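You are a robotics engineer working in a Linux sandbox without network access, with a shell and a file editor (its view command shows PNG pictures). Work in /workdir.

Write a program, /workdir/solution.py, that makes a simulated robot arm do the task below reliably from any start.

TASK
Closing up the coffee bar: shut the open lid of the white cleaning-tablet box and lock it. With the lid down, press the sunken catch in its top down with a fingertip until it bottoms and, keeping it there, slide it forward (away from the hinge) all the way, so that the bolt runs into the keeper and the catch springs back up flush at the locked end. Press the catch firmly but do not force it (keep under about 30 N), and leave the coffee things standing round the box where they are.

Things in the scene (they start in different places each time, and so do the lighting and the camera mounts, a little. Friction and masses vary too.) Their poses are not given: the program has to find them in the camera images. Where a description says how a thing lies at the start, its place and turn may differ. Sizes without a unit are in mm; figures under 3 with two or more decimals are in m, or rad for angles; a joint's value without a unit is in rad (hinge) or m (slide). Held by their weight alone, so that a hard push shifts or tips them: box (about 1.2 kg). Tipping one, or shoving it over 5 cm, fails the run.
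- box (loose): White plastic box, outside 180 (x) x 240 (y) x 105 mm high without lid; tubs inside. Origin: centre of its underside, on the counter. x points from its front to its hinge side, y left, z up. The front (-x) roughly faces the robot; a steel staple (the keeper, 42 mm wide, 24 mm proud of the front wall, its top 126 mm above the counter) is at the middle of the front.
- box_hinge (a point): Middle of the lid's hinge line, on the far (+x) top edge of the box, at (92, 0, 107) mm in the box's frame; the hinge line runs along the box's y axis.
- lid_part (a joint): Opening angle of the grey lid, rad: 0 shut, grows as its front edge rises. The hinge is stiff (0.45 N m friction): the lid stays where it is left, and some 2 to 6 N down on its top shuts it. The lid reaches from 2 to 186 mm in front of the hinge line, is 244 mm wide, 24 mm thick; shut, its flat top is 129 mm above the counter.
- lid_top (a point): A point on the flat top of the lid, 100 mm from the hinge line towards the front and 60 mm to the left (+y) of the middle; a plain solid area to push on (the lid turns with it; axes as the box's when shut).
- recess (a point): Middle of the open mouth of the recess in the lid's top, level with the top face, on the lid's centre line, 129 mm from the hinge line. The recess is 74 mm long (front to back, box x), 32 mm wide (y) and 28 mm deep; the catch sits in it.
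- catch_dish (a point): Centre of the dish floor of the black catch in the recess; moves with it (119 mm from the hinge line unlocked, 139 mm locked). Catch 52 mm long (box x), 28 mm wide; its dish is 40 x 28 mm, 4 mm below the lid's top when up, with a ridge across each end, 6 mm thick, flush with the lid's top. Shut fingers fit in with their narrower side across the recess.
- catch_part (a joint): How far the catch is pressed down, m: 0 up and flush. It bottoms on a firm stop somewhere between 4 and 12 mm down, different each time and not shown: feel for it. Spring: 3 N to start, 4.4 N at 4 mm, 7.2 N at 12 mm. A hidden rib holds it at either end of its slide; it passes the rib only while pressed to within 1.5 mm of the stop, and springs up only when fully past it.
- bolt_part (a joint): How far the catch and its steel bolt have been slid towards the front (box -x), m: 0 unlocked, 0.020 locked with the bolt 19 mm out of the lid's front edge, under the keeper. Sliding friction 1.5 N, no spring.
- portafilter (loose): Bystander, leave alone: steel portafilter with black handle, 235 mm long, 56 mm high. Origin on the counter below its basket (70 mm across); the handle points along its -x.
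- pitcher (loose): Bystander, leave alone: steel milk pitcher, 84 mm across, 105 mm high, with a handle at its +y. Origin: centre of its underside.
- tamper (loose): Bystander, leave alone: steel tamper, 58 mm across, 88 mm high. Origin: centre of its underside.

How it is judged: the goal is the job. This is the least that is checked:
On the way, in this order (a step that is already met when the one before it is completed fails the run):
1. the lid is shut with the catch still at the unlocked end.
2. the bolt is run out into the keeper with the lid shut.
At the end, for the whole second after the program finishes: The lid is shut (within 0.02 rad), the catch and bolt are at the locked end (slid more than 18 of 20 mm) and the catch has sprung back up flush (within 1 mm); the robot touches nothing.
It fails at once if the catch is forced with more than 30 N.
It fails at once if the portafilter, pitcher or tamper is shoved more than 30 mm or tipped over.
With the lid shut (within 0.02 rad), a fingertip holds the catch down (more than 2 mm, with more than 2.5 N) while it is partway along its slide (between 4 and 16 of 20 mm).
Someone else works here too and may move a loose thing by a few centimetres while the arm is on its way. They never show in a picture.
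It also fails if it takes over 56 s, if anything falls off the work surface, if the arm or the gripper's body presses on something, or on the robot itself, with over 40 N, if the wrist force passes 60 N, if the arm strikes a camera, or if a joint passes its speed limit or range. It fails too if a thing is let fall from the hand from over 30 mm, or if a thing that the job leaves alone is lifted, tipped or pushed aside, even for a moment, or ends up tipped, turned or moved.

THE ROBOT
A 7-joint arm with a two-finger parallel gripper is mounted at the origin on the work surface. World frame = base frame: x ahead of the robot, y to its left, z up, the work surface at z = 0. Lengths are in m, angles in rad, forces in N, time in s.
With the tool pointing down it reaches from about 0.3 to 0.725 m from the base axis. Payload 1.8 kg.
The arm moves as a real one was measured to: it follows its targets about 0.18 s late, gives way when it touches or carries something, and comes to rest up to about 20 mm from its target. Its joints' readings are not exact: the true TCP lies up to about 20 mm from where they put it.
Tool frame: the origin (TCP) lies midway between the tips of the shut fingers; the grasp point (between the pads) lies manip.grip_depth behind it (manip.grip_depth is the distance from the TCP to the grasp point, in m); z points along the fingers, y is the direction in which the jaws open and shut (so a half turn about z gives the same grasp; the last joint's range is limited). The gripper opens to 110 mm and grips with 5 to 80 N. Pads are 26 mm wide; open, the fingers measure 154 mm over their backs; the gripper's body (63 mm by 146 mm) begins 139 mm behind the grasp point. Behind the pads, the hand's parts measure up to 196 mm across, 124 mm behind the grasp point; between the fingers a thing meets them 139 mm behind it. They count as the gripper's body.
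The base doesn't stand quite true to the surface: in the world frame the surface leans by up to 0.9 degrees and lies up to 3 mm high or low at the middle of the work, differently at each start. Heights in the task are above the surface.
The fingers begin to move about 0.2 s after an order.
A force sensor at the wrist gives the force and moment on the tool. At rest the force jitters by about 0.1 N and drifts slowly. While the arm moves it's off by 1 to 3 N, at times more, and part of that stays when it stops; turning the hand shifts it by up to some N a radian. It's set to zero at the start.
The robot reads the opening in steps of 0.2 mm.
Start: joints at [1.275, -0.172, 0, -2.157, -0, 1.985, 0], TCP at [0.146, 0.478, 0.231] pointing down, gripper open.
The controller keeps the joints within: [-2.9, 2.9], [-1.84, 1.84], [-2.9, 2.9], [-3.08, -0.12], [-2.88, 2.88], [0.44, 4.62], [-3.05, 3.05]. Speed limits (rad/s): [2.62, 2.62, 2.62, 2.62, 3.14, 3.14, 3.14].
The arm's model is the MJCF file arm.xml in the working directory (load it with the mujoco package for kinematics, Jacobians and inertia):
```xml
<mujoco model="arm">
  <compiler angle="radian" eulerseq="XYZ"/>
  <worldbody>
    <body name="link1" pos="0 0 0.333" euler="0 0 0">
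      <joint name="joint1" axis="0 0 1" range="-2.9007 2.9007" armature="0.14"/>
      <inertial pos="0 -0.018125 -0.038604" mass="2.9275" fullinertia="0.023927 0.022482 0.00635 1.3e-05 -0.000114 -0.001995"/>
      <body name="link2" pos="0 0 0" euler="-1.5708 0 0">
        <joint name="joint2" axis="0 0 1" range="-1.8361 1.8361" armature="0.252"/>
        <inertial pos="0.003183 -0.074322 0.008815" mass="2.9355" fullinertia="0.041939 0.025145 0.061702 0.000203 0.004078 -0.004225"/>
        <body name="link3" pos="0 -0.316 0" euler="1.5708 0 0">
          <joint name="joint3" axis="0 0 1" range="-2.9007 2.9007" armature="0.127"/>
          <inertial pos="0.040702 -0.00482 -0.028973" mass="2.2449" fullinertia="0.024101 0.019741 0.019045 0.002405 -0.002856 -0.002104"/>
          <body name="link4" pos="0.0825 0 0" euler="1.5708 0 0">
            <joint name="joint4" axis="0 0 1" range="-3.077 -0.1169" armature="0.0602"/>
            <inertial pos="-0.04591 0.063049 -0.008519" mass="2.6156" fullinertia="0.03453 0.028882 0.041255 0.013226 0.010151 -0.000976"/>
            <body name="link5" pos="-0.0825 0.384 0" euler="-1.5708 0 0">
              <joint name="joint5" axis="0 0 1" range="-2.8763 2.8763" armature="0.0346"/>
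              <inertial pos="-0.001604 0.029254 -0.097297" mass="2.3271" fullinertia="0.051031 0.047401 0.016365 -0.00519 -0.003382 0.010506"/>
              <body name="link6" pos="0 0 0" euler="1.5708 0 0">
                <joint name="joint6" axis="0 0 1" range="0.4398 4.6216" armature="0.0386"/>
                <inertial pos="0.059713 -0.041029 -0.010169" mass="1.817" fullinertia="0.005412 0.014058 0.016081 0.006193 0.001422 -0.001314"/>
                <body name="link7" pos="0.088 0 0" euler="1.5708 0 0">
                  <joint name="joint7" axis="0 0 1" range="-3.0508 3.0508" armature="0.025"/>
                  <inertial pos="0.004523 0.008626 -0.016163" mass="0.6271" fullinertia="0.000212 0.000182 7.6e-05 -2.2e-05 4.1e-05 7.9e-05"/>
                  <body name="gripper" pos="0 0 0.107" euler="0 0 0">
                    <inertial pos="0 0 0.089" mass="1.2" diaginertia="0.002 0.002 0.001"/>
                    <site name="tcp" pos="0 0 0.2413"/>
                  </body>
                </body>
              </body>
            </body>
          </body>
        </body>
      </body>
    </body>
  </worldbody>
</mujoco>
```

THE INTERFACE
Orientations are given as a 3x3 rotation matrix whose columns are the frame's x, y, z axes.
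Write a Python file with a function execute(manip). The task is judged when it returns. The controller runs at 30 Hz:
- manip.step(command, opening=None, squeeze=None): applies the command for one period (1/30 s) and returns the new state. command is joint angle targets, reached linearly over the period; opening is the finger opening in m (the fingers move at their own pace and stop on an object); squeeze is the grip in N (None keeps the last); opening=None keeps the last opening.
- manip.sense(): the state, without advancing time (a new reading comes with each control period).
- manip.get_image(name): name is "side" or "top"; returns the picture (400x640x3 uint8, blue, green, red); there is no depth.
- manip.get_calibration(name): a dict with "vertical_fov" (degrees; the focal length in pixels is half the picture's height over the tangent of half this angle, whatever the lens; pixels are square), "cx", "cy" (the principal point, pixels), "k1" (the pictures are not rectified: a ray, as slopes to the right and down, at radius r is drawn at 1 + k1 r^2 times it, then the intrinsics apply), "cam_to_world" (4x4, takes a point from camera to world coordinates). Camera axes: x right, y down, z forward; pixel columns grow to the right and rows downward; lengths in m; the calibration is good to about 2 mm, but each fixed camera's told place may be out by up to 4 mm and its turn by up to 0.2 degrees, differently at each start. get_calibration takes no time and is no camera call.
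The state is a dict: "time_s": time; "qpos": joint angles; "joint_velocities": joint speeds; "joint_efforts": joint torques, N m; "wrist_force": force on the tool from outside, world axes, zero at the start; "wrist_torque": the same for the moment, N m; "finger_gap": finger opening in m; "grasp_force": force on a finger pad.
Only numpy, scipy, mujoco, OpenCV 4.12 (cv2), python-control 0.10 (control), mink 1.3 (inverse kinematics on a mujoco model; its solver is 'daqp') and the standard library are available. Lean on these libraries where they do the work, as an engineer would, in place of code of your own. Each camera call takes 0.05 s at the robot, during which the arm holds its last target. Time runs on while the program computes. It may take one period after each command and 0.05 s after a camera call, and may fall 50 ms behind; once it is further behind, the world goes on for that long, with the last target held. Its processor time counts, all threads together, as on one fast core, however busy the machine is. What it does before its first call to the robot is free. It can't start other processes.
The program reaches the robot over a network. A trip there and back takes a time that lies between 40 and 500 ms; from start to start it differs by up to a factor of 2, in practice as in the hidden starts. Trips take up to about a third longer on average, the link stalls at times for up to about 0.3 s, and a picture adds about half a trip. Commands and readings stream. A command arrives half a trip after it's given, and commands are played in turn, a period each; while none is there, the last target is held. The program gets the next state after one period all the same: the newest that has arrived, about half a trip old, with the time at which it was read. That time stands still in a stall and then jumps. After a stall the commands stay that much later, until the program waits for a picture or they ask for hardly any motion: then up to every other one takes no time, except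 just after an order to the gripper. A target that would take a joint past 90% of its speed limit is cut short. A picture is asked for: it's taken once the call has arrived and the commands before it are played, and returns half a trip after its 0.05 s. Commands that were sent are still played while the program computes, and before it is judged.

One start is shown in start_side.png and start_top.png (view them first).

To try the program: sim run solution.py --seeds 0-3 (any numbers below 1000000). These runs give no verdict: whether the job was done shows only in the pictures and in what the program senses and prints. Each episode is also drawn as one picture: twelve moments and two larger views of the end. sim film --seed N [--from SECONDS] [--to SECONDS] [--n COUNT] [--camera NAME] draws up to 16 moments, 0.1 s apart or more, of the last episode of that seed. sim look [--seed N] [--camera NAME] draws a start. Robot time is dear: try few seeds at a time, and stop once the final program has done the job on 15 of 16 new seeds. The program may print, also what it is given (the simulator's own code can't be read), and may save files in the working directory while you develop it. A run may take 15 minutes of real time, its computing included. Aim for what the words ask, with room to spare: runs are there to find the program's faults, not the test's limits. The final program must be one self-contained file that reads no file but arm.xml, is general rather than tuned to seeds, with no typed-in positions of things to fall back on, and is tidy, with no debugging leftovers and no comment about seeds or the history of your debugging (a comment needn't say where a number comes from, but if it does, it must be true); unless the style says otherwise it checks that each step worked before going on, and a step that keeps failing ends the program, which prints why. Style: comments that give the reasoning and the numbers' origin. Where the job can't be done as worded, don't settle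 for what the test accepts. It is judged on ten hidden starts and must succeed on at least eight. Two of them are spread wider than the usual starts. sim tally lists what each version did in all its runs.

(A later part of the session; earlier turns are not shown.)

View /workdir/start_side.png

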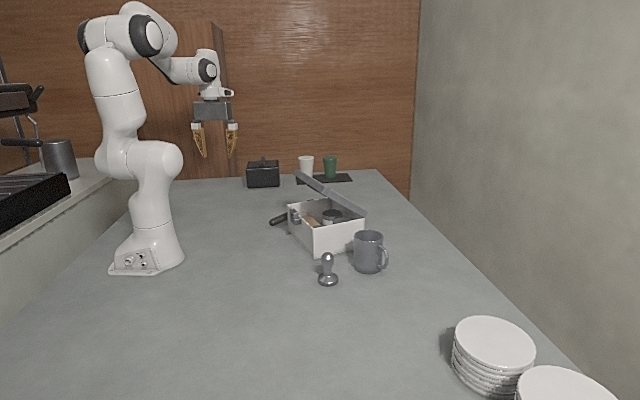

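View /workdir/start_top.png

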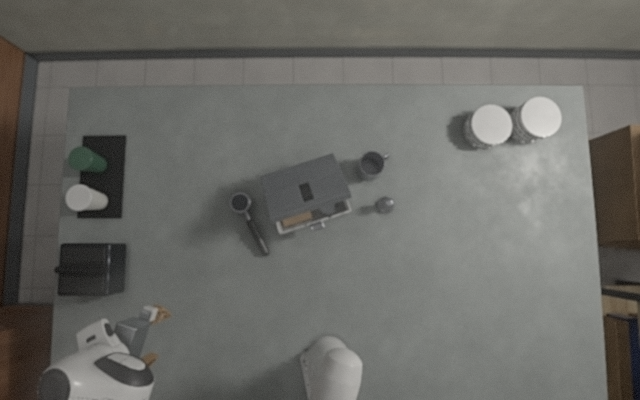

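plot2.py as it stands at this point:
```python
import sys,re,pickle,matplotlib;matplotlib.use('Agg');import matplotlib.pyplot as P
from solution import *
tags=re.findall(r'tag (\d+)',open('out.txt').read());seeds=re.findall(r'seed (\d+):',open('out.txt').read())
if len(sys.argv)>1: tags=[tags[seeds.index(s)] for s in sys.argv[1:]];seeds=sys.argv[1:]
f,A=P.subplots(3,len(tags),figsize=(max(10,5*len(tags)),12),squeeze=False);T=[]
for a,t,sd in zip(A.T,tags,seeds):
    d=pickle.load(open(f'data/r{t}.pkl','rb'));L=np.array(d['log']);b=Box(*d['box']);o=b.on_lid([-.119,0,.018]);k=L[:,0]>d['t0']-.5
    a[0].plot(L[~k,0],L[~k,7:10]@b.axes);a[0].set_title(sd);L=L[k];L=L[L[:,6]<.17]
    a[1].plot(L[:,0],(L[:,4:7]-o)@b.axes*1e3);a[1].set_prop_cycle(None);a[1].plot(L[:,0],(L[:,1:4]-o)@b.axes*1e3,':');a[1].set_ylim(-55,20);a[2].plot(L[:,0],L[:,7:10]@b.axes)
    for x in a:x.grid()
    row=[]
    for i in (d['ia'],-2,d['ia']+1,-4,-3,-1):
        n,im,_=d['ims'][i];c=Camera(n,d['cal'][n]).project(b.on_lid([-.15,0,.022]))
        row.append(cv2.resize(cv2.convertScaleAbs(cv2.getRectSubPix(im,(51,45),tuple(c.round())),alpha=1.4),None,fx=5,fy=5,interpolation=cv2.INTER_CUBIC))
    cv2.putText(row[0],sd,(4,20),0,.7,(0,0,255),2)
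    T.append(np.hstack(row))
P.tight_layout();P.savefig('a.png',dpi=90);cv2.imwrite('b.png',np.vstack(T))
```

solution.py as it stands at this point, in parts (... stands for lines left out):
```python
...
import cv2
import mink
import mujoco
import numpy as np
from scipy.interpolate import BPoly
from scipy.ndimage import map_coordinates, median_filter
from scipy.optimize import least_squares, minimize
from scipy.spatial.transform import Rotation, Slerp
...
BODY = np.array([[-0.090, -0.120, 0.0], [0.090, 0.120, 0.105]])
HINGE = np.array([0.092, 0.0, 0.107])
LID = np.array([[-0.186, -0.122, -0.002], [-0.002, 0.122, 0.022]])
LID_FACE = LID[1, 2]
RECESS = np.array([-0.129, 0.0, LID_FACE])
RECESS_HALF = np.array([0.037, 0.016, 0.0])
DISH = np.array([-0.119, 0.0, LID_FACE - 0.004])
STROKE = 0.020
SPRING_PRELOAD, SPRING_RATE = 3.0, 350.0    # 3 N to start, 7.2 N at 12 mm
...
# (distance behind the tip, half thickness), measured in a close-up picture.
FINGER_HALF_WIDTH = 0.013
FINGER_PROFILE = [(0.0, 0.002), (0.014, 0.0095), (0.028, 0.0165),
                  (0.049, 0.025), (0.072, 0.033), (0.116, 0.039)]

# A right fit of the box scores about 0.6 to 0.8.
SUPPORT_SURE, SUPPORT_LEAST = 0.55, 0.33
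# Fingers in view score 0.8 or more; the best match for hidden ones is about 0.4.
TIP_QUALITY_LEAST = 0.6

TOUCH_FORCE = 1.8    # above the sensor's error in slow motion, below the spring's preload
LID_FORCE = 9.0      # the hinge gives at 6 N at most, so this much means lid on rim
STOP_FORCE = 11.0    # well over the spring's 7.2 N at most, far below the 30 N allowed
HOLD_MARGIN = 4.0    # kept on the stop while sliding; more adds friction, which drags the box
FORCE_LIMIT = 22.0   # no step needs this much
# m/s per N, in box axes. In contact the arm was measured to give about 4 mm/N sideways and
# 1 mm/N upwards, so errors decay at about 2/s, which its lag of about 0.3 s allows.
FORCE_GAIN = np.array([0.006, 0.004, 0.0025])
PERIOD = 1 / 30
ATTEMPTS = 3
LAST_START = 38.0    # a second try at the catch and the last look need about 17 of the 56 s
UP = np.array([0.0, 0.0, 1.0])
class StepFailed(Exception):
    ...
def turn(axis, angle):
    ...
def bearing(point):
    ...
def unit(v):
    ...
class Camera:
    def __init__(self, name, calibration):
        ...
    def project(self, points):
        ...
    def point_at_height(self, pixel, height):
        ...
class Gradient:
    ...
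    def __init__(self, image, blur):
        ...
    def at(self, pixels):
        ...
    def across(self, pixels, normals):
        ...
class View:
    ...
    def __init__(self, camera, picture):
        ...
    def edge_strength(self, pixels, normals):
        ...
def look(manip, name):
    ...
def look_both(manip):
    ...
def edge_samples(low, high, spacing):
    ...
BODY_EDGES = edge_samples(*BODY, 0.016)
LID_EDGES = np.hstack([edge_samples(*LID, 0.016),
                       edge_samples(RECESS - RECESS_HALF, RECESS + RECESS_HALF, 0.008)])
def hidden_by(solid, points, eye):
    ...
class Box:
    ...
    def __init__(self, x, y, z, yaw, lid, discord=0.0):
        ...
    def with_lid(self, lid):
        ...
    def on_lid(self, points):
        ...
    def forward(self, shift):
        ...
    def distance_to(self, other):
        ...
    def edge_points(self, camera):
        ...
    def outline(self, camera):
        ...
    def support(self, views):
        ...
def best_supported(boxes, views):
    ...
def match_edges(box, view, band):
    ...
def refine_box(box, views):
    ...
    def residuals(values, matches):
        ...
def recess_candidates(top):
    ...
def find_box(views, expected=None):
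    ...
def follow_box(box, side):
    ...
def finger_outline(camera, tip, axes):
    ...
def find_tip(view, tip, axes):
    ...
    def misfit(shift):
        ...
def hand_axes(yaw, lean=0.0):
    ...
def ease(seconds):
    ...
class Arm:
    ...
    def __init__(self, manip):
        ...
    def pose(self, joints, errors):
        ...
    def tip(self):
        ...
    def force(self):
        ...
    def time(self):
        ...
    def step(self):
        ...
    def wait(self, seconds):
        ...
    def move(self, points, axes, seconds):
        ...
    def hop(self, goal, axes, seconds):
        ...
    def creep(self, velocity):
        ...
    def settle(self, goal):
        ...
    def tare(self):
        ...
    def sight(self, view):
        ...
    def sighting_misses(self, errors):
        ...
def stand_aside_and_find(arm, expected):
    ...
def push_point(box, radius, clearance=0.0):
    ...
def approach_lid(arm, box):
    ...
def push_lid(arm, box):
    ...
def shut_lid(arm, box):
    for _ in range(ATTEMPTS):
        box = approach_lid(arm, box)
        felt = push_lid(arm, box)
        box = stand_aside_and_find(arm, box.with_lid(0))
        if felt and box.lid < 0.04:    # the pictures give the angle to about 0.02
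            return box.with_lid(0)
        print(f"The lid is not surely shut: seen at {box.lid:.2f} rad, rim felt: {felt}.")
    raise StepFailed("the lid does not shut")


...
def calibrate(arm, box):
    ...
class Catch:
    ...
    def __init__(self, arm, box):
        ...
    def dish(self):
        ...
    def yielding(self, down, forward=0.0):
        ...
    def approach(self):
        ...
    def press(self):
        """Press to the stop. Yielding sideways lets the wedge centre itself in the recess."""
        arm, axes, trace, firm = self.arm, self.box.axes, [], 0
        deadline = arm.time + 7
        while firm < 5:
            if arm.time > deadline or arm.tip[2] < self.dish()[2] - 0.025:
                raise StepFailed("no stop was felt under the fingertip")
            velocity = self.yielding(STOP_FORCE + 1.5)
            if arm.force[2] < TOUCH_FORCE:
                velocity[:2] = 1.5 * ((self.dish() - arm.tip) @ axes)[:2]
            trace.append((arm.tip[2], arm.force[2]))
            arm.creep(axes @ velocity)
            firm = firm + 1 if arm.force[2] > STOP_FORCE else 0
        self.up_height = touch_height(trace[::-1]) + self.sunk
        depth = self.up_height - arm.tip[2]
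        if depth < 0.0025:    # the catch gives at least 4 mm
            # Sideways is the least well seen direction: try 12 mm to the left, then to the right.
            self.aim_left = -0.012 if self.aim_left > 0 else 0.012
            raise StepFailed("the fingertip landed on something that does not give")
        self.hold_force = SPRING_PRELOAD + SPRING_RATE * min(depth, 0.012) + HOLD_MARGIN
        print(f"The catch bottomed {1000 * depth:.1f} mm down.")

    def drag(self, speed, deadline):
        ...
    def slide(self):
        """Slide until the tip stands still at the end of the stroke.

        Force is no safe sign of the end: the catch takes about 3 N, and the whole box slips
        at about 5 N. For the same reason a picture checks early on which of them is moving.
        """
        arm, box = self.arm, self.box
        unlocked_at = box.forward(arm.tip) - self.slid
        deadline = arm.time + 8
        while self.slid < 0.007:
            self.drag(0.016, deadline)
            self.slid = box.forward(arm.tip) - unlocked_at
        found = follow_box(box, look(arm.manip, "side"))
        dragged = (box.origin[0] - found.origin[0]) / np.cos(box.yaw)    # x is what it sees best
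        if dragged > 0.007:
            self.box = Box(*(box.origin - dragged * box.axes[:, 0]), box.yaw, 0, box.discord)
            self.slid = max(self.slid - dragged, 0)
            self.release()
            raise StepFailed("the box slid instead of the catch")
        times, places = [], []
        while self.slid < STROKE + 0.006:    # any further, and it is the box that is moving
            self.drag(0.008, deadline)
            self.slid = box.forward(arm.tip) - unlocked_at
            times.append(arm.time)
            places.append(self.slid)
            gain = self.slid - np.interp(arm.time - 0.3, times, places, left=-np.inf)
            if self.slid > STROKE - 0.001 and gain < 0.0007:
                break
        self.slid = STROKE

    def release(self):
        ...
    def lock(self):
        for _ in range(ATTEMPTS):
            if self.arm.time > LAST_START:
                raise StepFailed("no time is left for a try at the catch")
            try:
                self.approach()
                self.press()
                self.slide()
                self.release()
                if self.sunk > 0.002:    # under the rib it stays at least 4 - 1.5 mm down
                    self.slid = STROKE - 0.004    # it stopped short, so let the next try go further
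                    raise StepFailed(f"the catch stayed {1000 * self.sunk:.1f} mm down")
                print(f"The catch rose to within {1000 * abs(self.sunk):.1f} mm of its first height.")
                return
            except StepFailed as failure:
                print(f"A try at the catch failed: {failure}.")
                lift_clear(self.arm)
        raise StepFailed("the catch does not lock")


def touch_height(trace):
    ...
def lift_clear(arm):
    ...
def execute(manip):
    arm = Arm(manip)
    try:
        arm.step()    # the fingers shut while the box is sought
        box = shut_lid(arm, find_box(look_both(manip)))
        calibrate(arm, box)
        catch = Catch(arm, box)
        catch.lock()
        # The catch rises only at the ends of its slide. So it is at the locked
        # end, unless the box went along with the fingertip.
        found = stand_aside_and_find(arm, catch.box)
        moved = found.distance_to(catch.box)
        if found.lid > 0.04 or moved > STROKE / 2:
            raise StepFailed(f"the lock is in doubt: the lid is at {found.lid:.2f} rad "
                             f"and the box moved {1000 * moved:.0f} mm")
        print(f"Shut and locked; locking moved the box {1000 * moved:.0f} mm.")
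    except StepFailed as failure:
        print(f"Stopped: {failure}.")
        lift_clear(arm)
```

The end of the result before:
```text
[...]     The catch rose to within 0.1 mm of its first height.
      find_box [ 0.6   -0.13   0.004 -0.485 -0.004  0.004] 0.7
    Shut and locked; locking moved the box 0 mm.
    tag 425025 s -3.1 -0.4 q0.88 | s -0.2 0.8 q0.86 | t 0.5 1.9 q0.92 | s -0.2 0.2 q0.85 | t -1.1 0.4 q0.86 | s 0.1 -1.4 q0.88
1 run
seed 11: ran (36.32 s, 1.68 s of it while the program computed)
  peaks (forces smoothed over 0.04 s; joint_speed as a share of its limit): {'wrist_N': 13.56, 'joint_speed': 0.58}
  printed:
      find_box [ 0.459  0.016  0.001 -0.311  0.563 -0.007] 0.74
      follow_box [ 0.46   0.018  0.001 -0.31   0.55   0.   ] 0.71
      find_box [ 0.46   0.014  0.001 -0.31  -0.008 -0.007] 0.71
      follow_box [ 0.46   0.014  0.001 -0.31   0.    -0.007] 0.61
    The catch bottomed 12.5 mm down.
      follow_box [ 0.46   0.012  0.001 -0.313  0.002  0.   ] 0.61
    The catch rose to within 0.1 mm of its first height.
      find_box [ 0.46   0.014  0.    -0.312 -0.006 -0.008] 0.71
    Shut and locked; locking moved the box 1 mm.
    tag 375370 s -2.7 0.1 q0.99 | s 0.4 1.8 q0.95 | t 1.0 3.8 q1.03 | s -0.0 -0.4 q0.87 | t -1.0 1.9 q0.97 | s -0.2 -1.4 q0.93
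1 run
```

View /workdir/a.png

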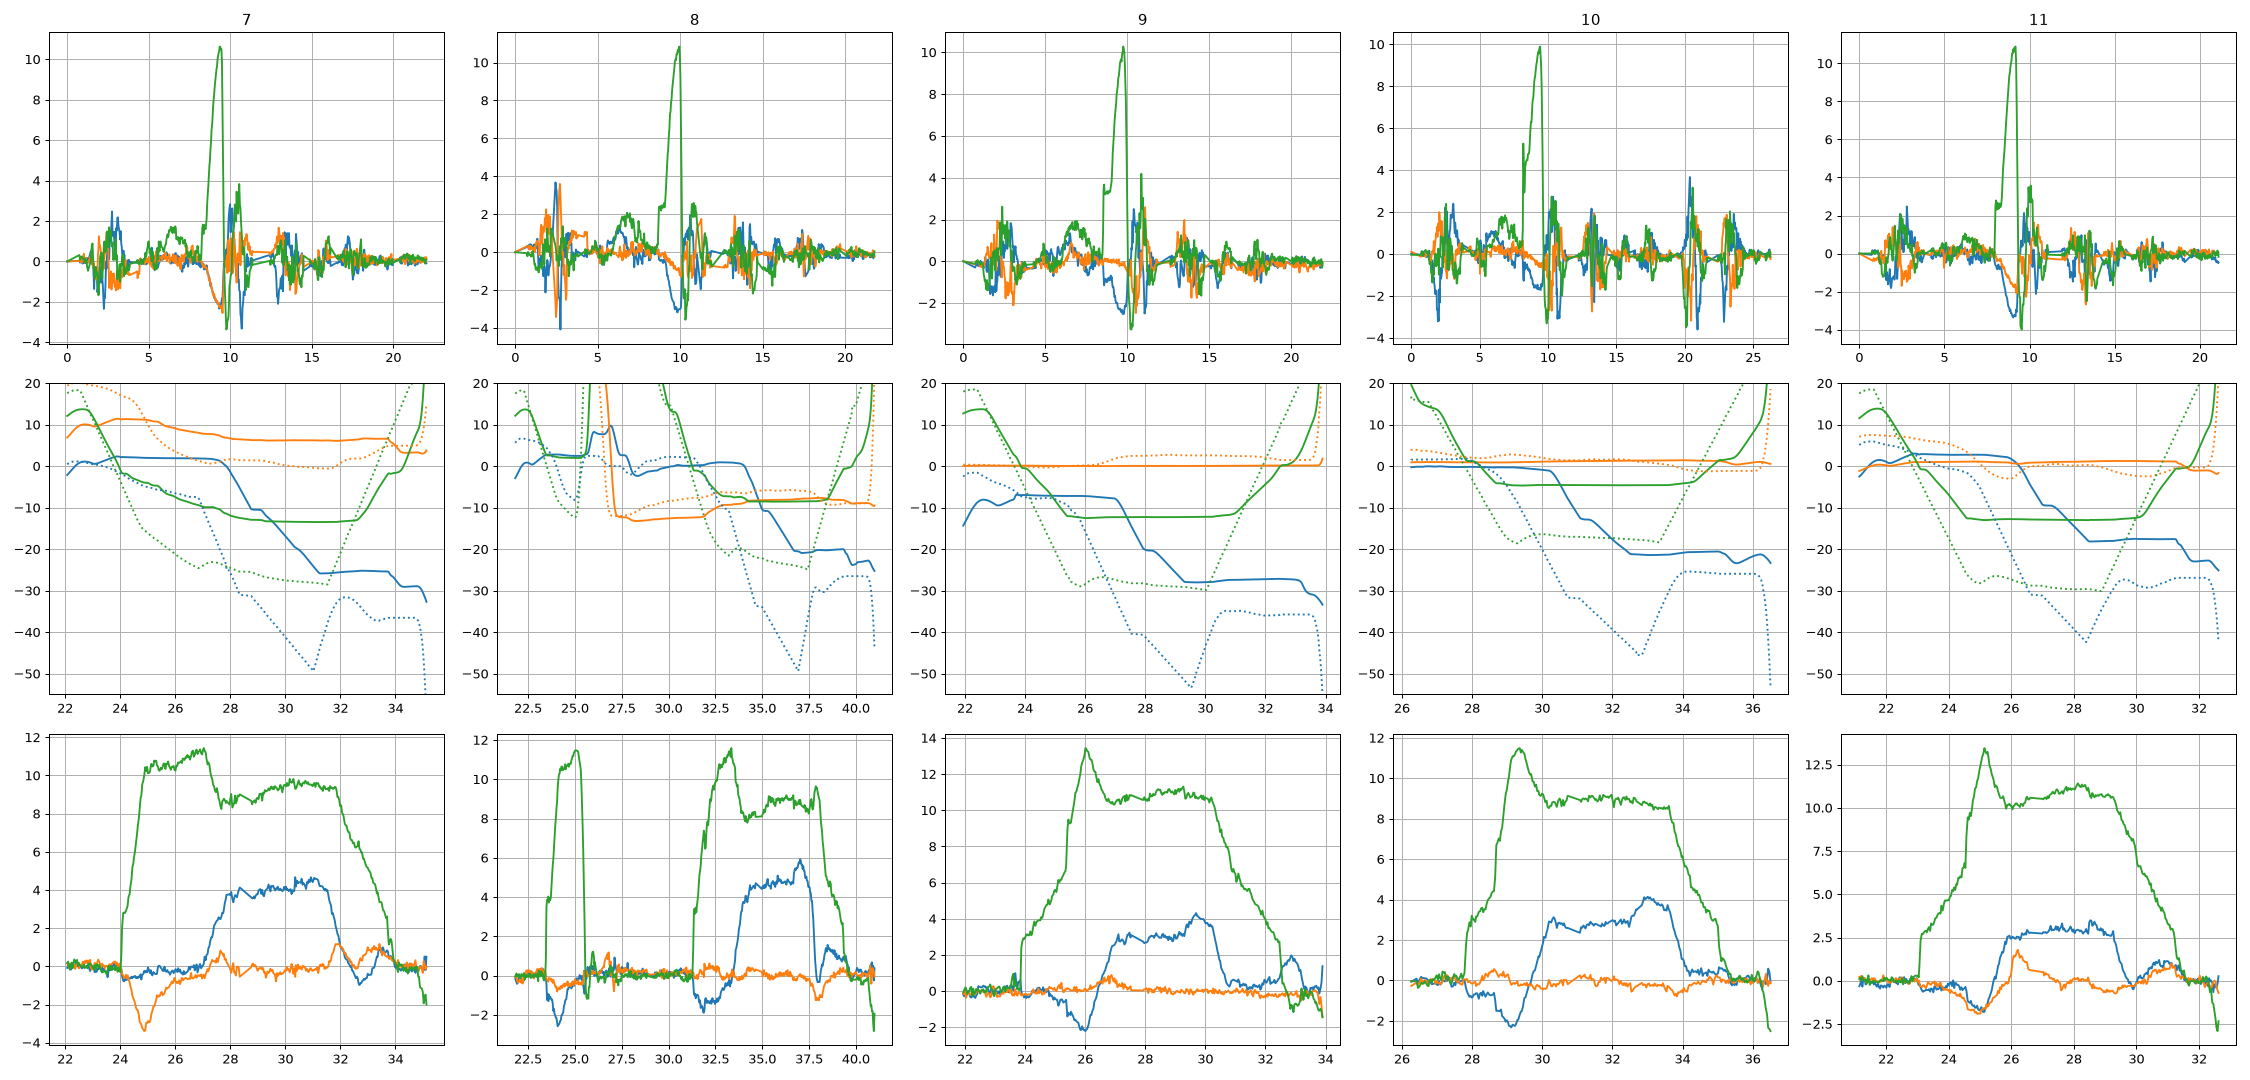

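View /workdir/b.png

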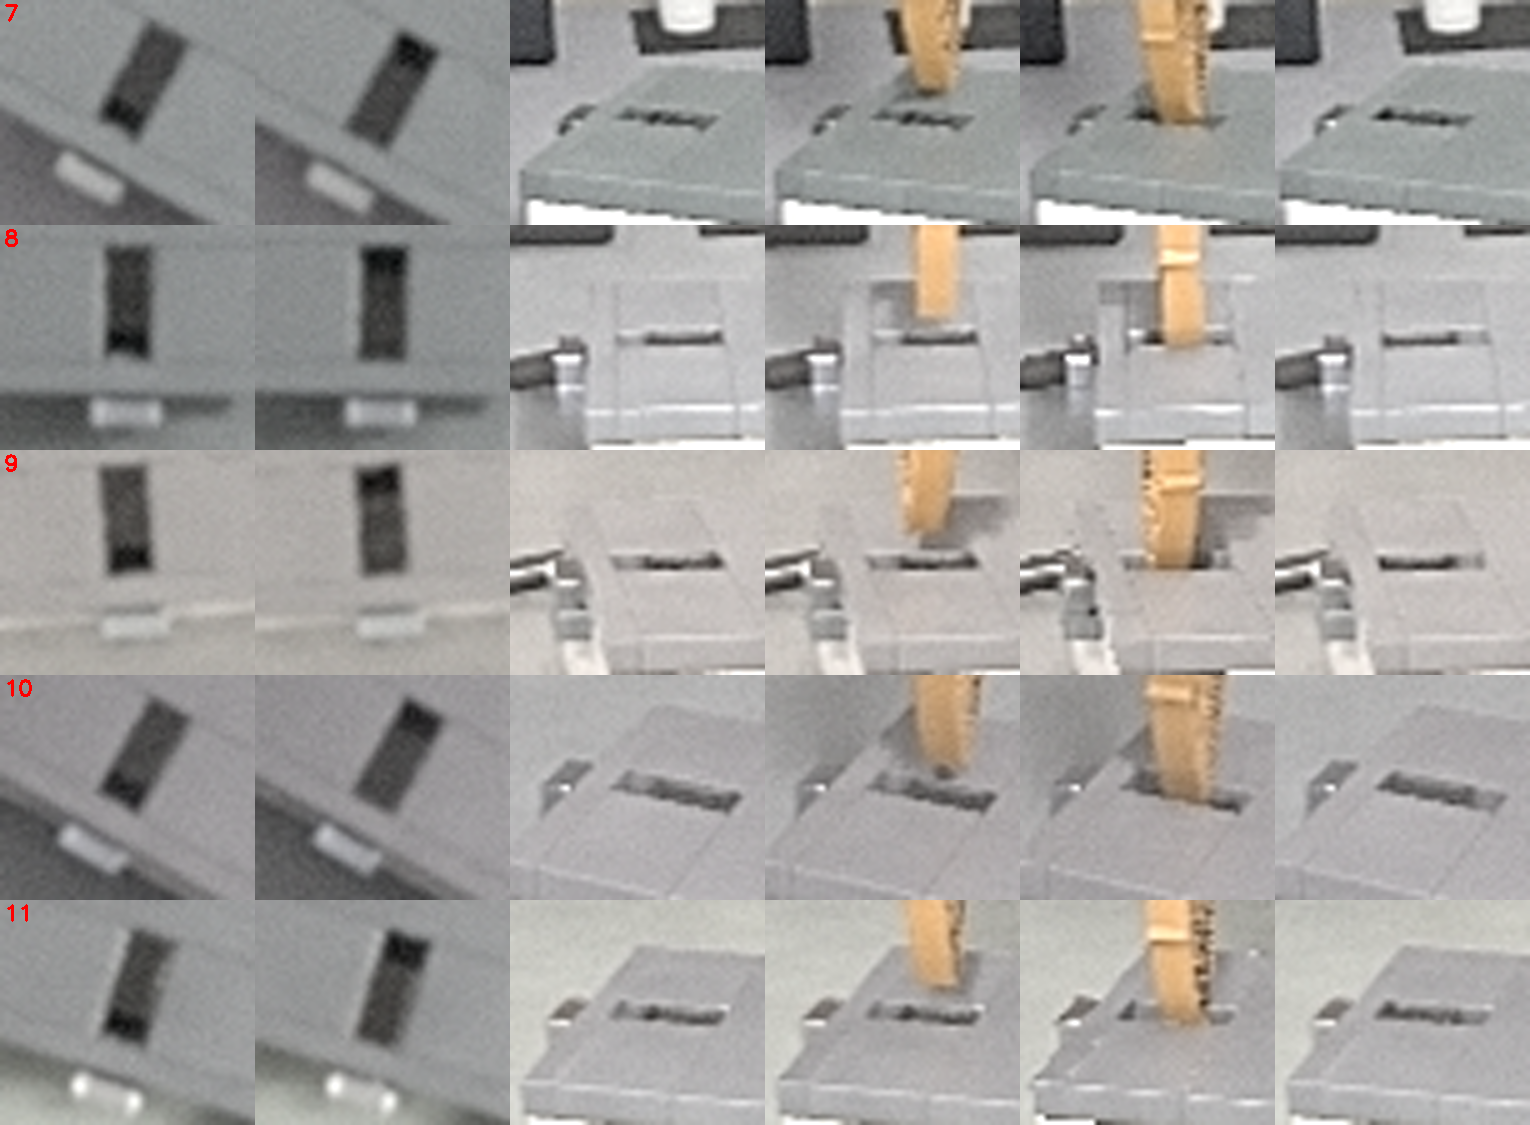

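```bash
cd /workdir; python - <<'E'
s=open('solution.py').read()
def rep(a,b):
    global s
    assert s.count(a)==1,a
    s=s.replace(a,b)
rep('''        deadline = arm.time + 7
        while firm < 5:
''','''        deadline = arm.time + 8
        # Rubbing on the recess's edge also takes force, so the tip must stand still as well.
        while firm < 5 or trace[-10:][0][0] - arm.tip[2] > 0.0005:
''')
rep("trace[-10:][0][0] - arm.tip[2] > 0.0005","np.ptp([height for height, _ in trace[-12:]]) > 0.0005")
rep("if felt and box.lid < 0.04:    # the pictures give the angle to about 0.02","if felt and box.lid < LID_SEEN_SHUT:")
rep("found.lid > 0.04","found.lid > LID_SEEN_SHUT")
rep("TIP_QUALITY_LEAST = 0.6\n","TIP_QUALITY_LEAST = 0.6\n# The pictures give the lid's angle only to about 0.03; feeling the rim is the finer check.\nLID_SEEN_SHUT = 0.05\n")
rep("is about 0.4.","is under 0.5.")
open('solution.py','w').write(s)
E
run(){ cat solution.py p_log.py > dev.py; printf "$2" >> dev.py; sim run dev.py --seeds $1; }
I='\n_i=Catch.__init__\ndef i(c,a,b):\n    _i(c,a,b)\n    '; J='\nCatch.__init__=i\n'
( run 7 "${I}c.aim_left=.009$J"; run 12 '_s=Catch.slide\ndef sl(c):\n    global STROKE\n    STROKE=.009 if c.slid==0 else .02\n    _s(c);STROKE=.02\nCatch.slide=sl\n' ) | tee out.txt; python plot2.py; cp $(grep -o '/workdir/pics/.*png' out.txt | tail -1) c.png
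```

View /workdir/a.png

View /workdir/c.png

```text
seed 7: ran (39.38 s, 1.79 s of it while the program computed)
  peaks (forces smoothed over 0.04 s; joint_speed as a share of its limit): {'wrist_N': 11.88, 'joint_speed': 0.58}
  printed:
      find_box [ 0.485  0.13   0.004 -0.471  0.622  0.002] 0.77
      follow_box [ 0.486  0.132  0.004 -0.473  0.612 -0.   ] 0.72
      find_box [ 0.486  0.128  0.005 -0.463 -0.015  0.003] 0.71
      follow_box [ 0.486  0.13   0.005 -0.465 -0.018  0.   ] 0.65
    The catch bottomed 8.7 mm down.
      follow_box [ 0.486  0.13   0.005 -0.466 -0.018 -0.   ] 0.62
    The catch rose to within 0.3 mm of its first height.
      find_box [ 0.48   0.131  0.005 -0.454 -0.017  0.003] 0.71
    Shut and locked; locking moved the box 7 mm.
    tag 364253 s -4.1 1.4 q0.98 | s 1.6 0.8 q1.10 | t 2.2 1.2 q1.04 | s -0.3 0.2 q0.99 | t -0.8 -0.3 q0.96 | s 0.3 -1.2 q1.02
seed 7 drawn, picture: /workdir/pics/film_32_7.png
1 run
seed 12: ran (49.31 s, 1.98 s of it while the program computed)
  peaks (forces smoothed over 0.04 s; joint_speed as a share of its limit): {'wrist_N': 13.29, 'joint_speed': 0.58}
  printed:
      find_box [0.418 0.247 0.001 0.178 0.664 0.006] 0.76
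      follow_box [0.418 0.247 0.001 0.178 0.664 0.006] 0.69
      find_box [ 0.419  0.247  0.001  0.178 -0.022  0.007] 0.66
      follow_box [ 0.418  0.246  0.001  0.177 -0.018  0.   ] 0.62
    The catch bottomed 7.2 mm down.
      follow_box [ 0.418  0.248  0.001  0.179 -0.018  0.   ] 0.6
    A try at the catch failed: the catch stayed 4.7 mm down.
      follow_box [ 0.418  0.247  0.001  0.179 -0.019  0.   ] 0.6
    The catch bottomed 7.9 mm down.
      follow_box [ 0.418  0.247  0.001  0.18  -0.017 -0.   ] 0.6
    The catch rose to within 1.4 mm of its first height.
      find_box [ 0.418  0.247  0.001  0.181 -0.024  0.007] 0.65
    Shut and locked; locking moved the box 1 mm.
    tag 382822 s -5.0 0.9 q1.05 | s 5.0 3.8 q0.94 | t -4.0 2.3 q0.93 | s -2.4 -2.0 q0.92 | t 0.5 0.0 q0.85 | s -0.3 -0.4 q1.01 | s -0.1 -0.1 q1.00
seed 12 drawn, picture: /workdir/pics/film_33_12.png
1 run
```

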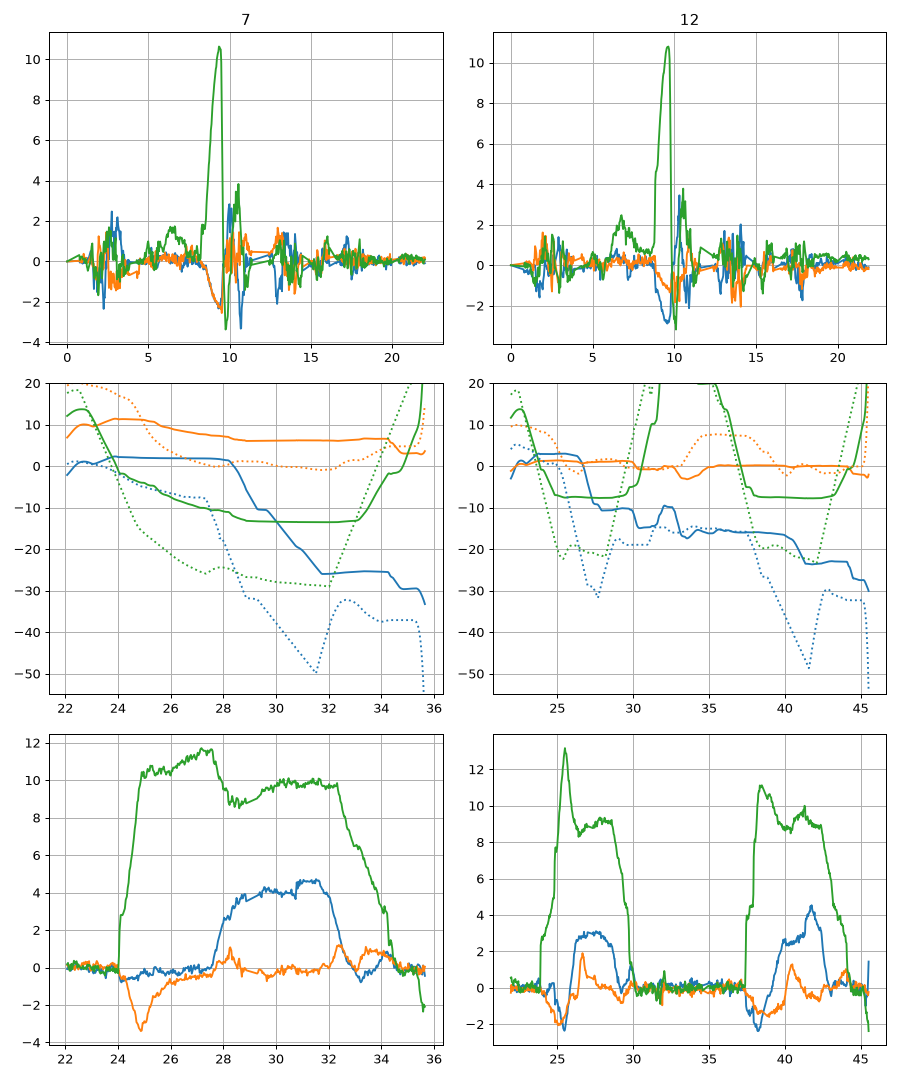

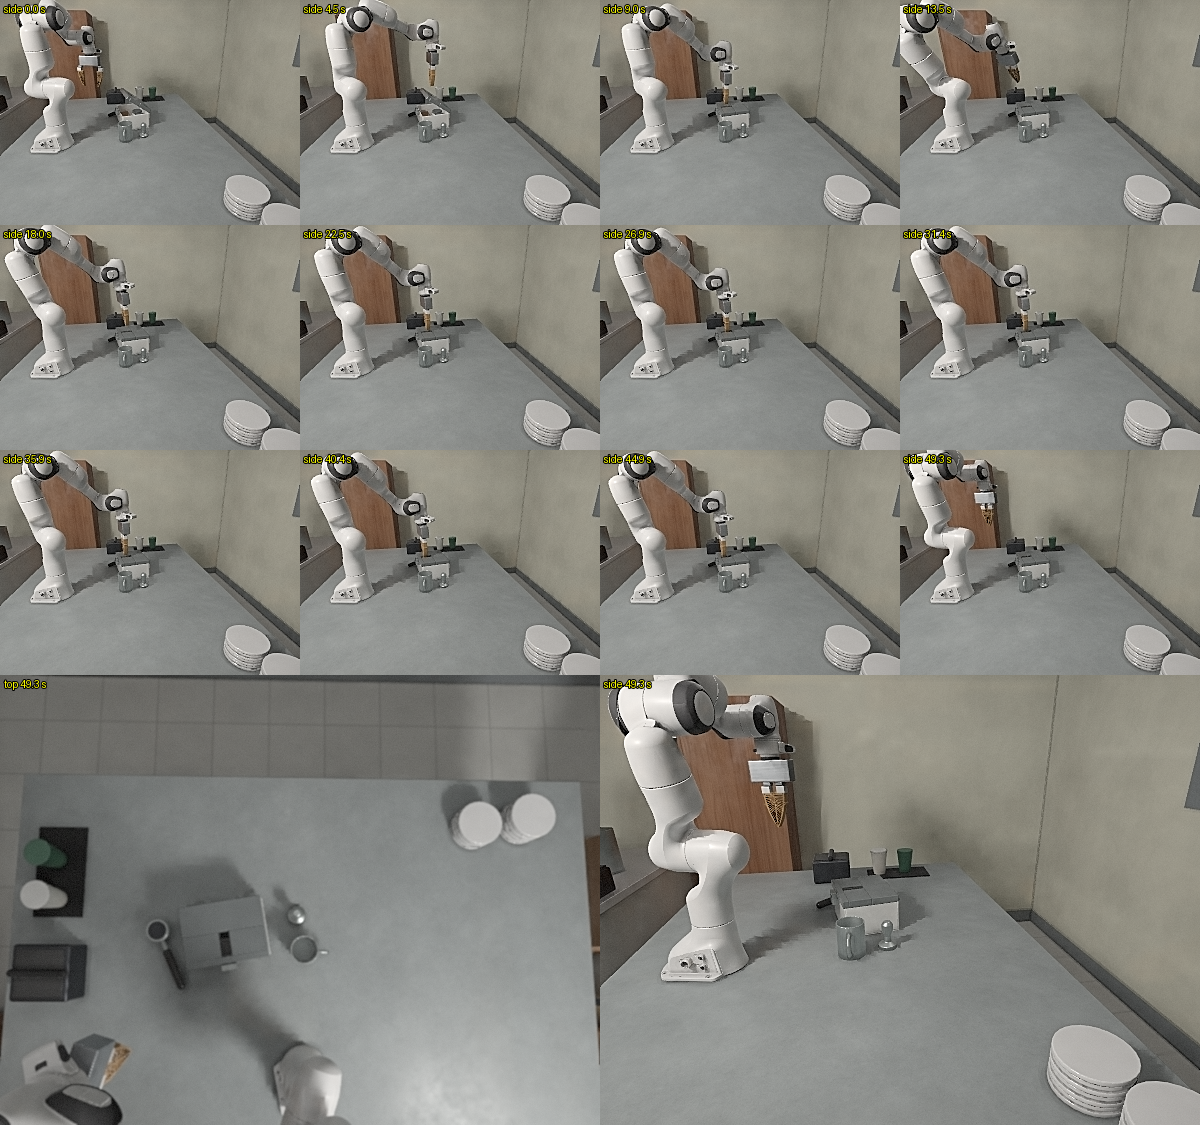

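```bash
cd /workdir; sed -i 's/if self.sunk > 0.002: /if self.sunk > 0.0015: /' solution.py; sim run solution.py --seeds 100-107 | tee f1.txt
```

```text
seed 100: ran (37.42 s, 1.48 s of it while the program computed)
  peaks (forces smoothed over 0.04 s; joint_speed as a share of its limit): {'wrist_N': 13.75, 'joint_speed': 0.58}
  printed:
    The catch bottomed 9.7 mm down.
    The catch rose to within 0.5 mm of its first height.
    Shut and locked; locking moved the box 0 mm.
seed 101: ran (37.18 s, 1.93 s of it while the program computed)
  peaks (forces smoothed over 0.04 s; joint_speed as a share of its limit): {'wrist_N': 13.35, 'joint_speed': 0.66}
  printed:
    The catch bottomed 12.6 mm down.
    The catch rose to within 0.7 mm of its first height.
    Shut and locked; locking moved the box 0 mm.
seed 102: ran (36.49 s, 1.57 s of it while the program computed)
  peaks (forces smoothed over 0.04 s; joint_speed as a share of its limit): {'wrist_N': 13.19, 'joint_speed': 0.58}
  printed:
    The catch bottomed 8.8 mm down.
    The catch rose to within 0.2 mm of its first height.
    Shut and locked; locking moved the box 0 mm.
seed 103: ran (35.47 s, 1.51 s of it while the program computed)
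  peaks (forces smoothed over 0.04 s; joint_speed as a share of its limit): {'wrist_N': 12.79, 'joint_speed': 0.58}
  printed:
    The catch bottomed 6.1 mm down.
    The catch rose to within 0.4 mm of its first height.
    Shut and locked; locking moved the box 1 mm.
seed 104: ran (36.53 s, 1.48 s of it while the program computed)
  peaks (forces smoothed over 0.04 s; joint_speed as a share of its limit): {'wrist_N': 13.52, 'joint_speed': 0.58}
  printed:
    The catch bottomed 11.3 mm down.
    The catch rose to within 0.1 mm of its first height.
    Shut and locked; locking moved the box 1 mm.
seed 105: ran (36.04 s, 1.51 s of it while the program computed)
  peaks (forces smoothed over 0.04 s; joint_speed as a share of its limit): {'wrist_N': 13.21, 'joint_speed': 0.58}
  printed:
    The catch bottomed 6.8 mm down.
    The catch rose to within 0.2 mm of its first height.
    Shut and locked; locking moved the box 1 mm.
seed 106: ran (36.93 s, 1.54 s of it while the program computed)
  peaks (forces smoothed over 0.04 s; joint_speed as a share of its limit): {'wrist_N': 12.51, 'joint_speed': 0.7}
  printed:
    The catch bottomed 6.3 mm down.
    The catch rose to within 0.2 mm of its first height.
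    Shut and locked; locking moved the box 0 mm.
seed 107: ran (35.41 s, 1.53 s of it while the program computed)
  peaks (forces smoothed over 0.04 s; joint_speed as a share of its limit): {'wrist_N': 11.94, 'joint_speed': 0.58}
  printed:
    The catch bottomed 6.0 mm down.
    The catch rose to within 0.5 mm of its first height.
    Shut and locked; locking moved the box 1 mm.
seed 100 drawn, picture: /workdir/pics/film_41_100.png
seed 101 drawn, picture: /workdir/pics/film_41_101.png
seed 102 drawn, picture: /workdir/pics/film_41_102.png
seed 103 drawn, picture: /workdir/pics/film_41_103.png
seed 104 drawn, picture: /workdir/pics/film_41_104.png
seed 105 drawn, picture: /workdir/pics/film_41_105.png
seed 106 drawn, picture: /workdir/pics/film_41_106.png
seed 107 drawn, picture: /workdir/pics/film_41_107.png
8 run
```

```bash
cd /workdir; [ -s f2.txt ] || sim run solution.py --seeds 108-115 > f2.txt; grep -v drawn f2.txt; sim tally; python - <<'E'
import re,cv2,numpy as np
T=[]
for sd,f in re.findall(r'seed (\d+) drawn, picture: (\S+)',open('f1.txt').read()+open('f2.txt').read()):
    c=cv2.resize(cv2.convertScaleAbs(cv2.imread(f)[825:1005,180:420],alpha=1.5),None,fx=2.1,fy=2.1,interpolation=cv2.INTER_CUBIC);cv2.putText(c,sd,(4,22),0,.7,(0,0,255),2);T.append(c)
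cv2.imwrite('a.png',np.vstack([np.hstack(T[i:i+4]) for i in range(0,16,4)]))
E
```

View /workdir/a.png

```text
seed 108: ran (34.48 s, 1.52 s of it while the program computed)
  peaks (forces smoothed over 0.04 s; joint_speed as a share of its limit): {'wrist_N': 11.31, 'joint_speed': 0.58}
  printed:
    The catch bottomed 5.9 mm down.
    The catch rose to within 1.1 mm of its first height.
    Shut and locked; locking moved the box 0 mm.
seed 109: ran (40.54 s, 2.12 s of it while the program computed)
  peaks (forces smoothed over 0.04 s; joint_speed as a share of its limit): {'wrist_N': 12.31, 'joint_speed': 0.58}
  printed:
    The catch bottomed 7.0 mm down.
    The catch rose to within 0.6 mm of its first height.
    Shut and locked; locking moved the box 1 mm.
seed 110: ran (37.43 s, 1.54 s of it while the program computed)
  peaks (forces smoothed over 0.04 s; joint_speed as a share of its limit): {'wrist_N': 13.23, 'joint_speed': 0.58}
  printed:
    The catch bottomed 12.1 mm down.
    The catch rose to within 0.4 mm of its first height.
    Shut and locked; locking moved the box 0 mm.
seed 111: ran (35.98 s, 1.51 s of it while the program computed)
  peaks (forces smoothed over 0.04 s; joint_speed as a share of its limit): {'wrist_N': 12.26, 'joint_speed': 0.58}
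  printed:
    The catch bottomed 5.9 mm down.
    The catch rose to within 0.0 mm of its first height.
    Shut and locked; locking moved the box 0 mm.
seed 112: ran (36.01 s, 1.53 s of it while the program computed)
  peaks (forces smoothed over 0.04 s; joint_speed as a share of its limit): {'wrist_N': 13.33, 'joint_speed': 0.58}
  printed:
    The catch bottomed 9.0 mm down.
    The catch rose to within 0.1 mm of its first height.
    Shut and locked; locking moved the box 1 mm.
seed 113: ran (37.23 s, 1.49 s of it while the program computed)
  peaks (forces smoothed over 0.04 s; joint_speed as a share of its limit): {'wrist_N': 13.45, 'joint_speed': 0.68}
  printed:
    The catch bottomed 12.9 mm down.
    The catch rose to within 0.0 mm of its first height.
    Shut and locked; locking moved the box 0 mm.
seed 114: ran (37.54 s, 1.57 s of it while the program computed)
  peaks (forces smoothed over 0.04 s; joint_speed as a share of its limit): {'wrist_N': 13.38, 'joint_speed': 0.68}
  printed:
    The catch bottomed 10.4 mm down.
    The catch rose to within 0.5 mm of its first height.
    Shut and locked; locking moved the box 0 mm.
seed 115: ran (35.03 s, 1.5 s of it while the program computed)
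  peaks (forces smoothed over 0.04 s; joint_speed as a share of its limit): {'wrist_N': 11.87, 'joint_speed': 0.58}
  printed:
    The catch bottomed 6.1 mm down.
    The catch rose to within 0.0 mm of its first height.
    Shut and locked; locking moved the box 0 mm.
8 run
versions 1-2: 5 runs
version 3, grab.py: 12 runs, on seeds 4-15; peak wrist force 0 N, highest fall 0 mm, largest shift of a thing to be left alone 0 mm
version 4, exp2.py: 1 runs, on seeds 1; peak wrist force 2 N, highest fall 0 mm, largest shift of a thing to be left alone 0 mm
version 5, dev.py: 3 runs, on seeds 0-2; peak wrist force 15 N, highest fall 0 mm, largest shift of a thing to be left alone 0 mm
version 6, dev.py: 5 runs, on seeds 3-7; peak wrist force 14 N, highest fall 0 mm, largest shift of a thing to be left alone 0 mm
version 7, dev.py: 1 runs, on seeds 7; peak wrist force 12 N, highest fall 0 mm, largest shift of a thing to be left alone 0 mm
version 8, dev.py: 1 runs, on seeds 8; peak wrist force 12 N, highest fall 0 mm, largest shift of a thing to be left alone 0 mm
version 9, dev.py: 1 runs, on seeds 9; peak wrist force 13 N, highest fall 0 mm, largest shift of a thing to be left alone 0 mm
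version 10, dev.py: 1 runs, on seeds 10; peak wrist force 12 N, highest fall 0 mm, largest shift of a thing to be left alone 0 mm
version 11, dev.py: 1 runs, on seeds 11; peak wrist force 14 N, highest fall 0 mm, largest shift of a thing to be left alone 0 mm
version 12, dev.py: 1 runs, on seeds 7; peak wrist force 12 N, highest fall 0 mm, largest shift of a thing to be left alone 0 mm
version 13, dev.py: 1 runs, on seeds 12; peak wrist force 13 N, highest fall 0 mm, largest shift of a thing to be left alone 0 mm
version 14, solution.py as it stands: 16 runs, on seeds 100-115; peak wrist force 14 N, highest fall 0 mm, largest shift of a thing to be left alone 0 mm
```

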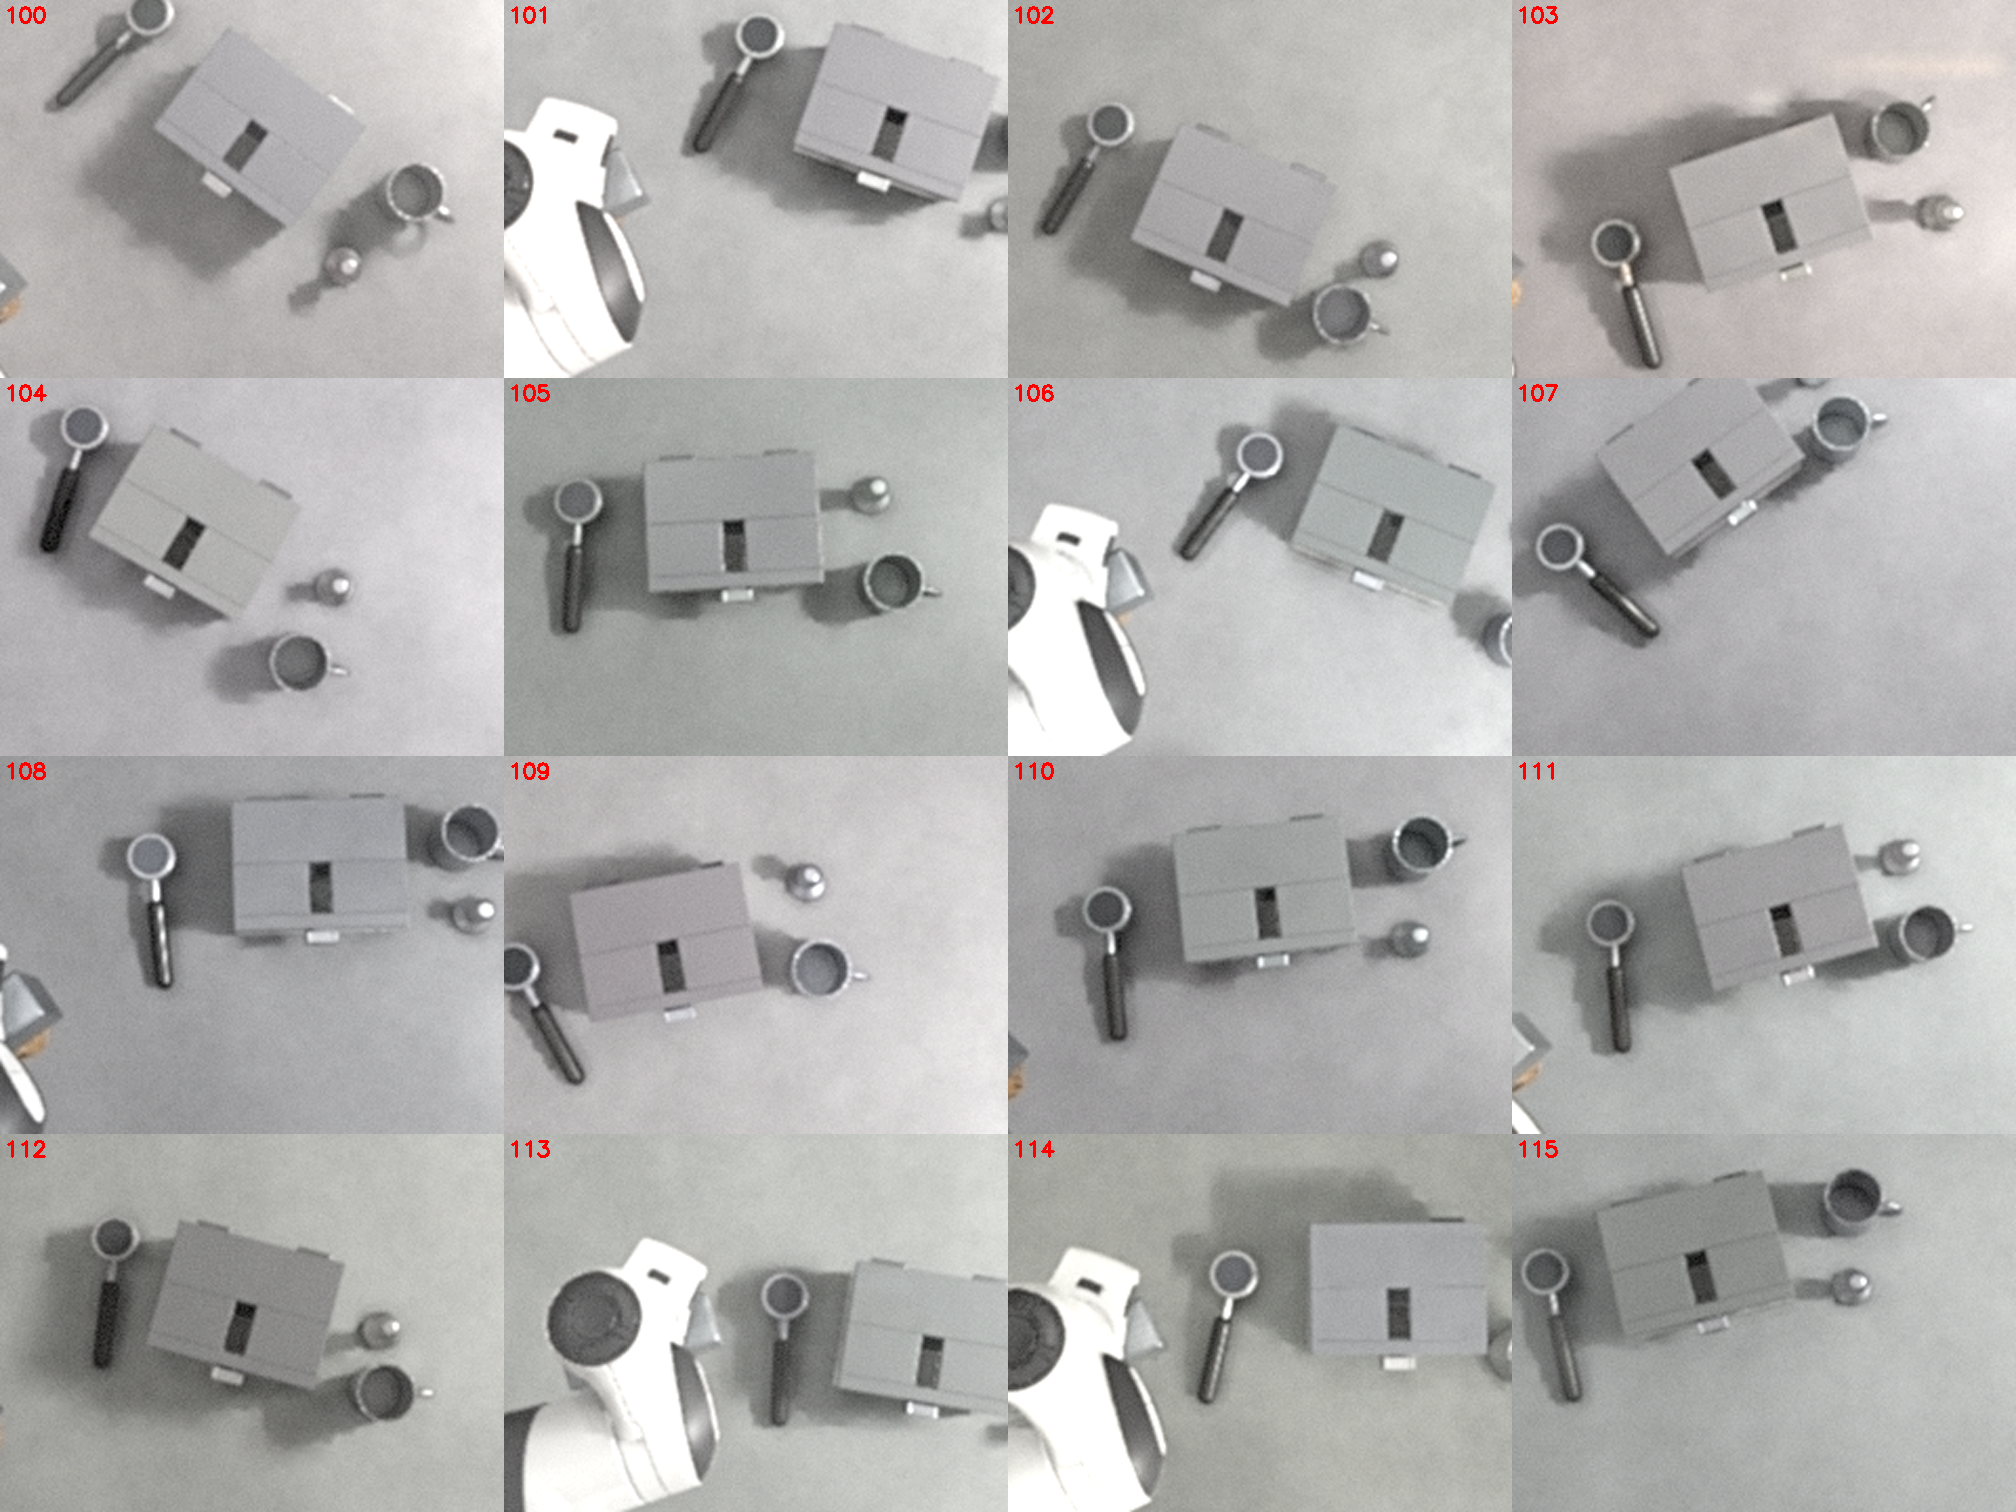

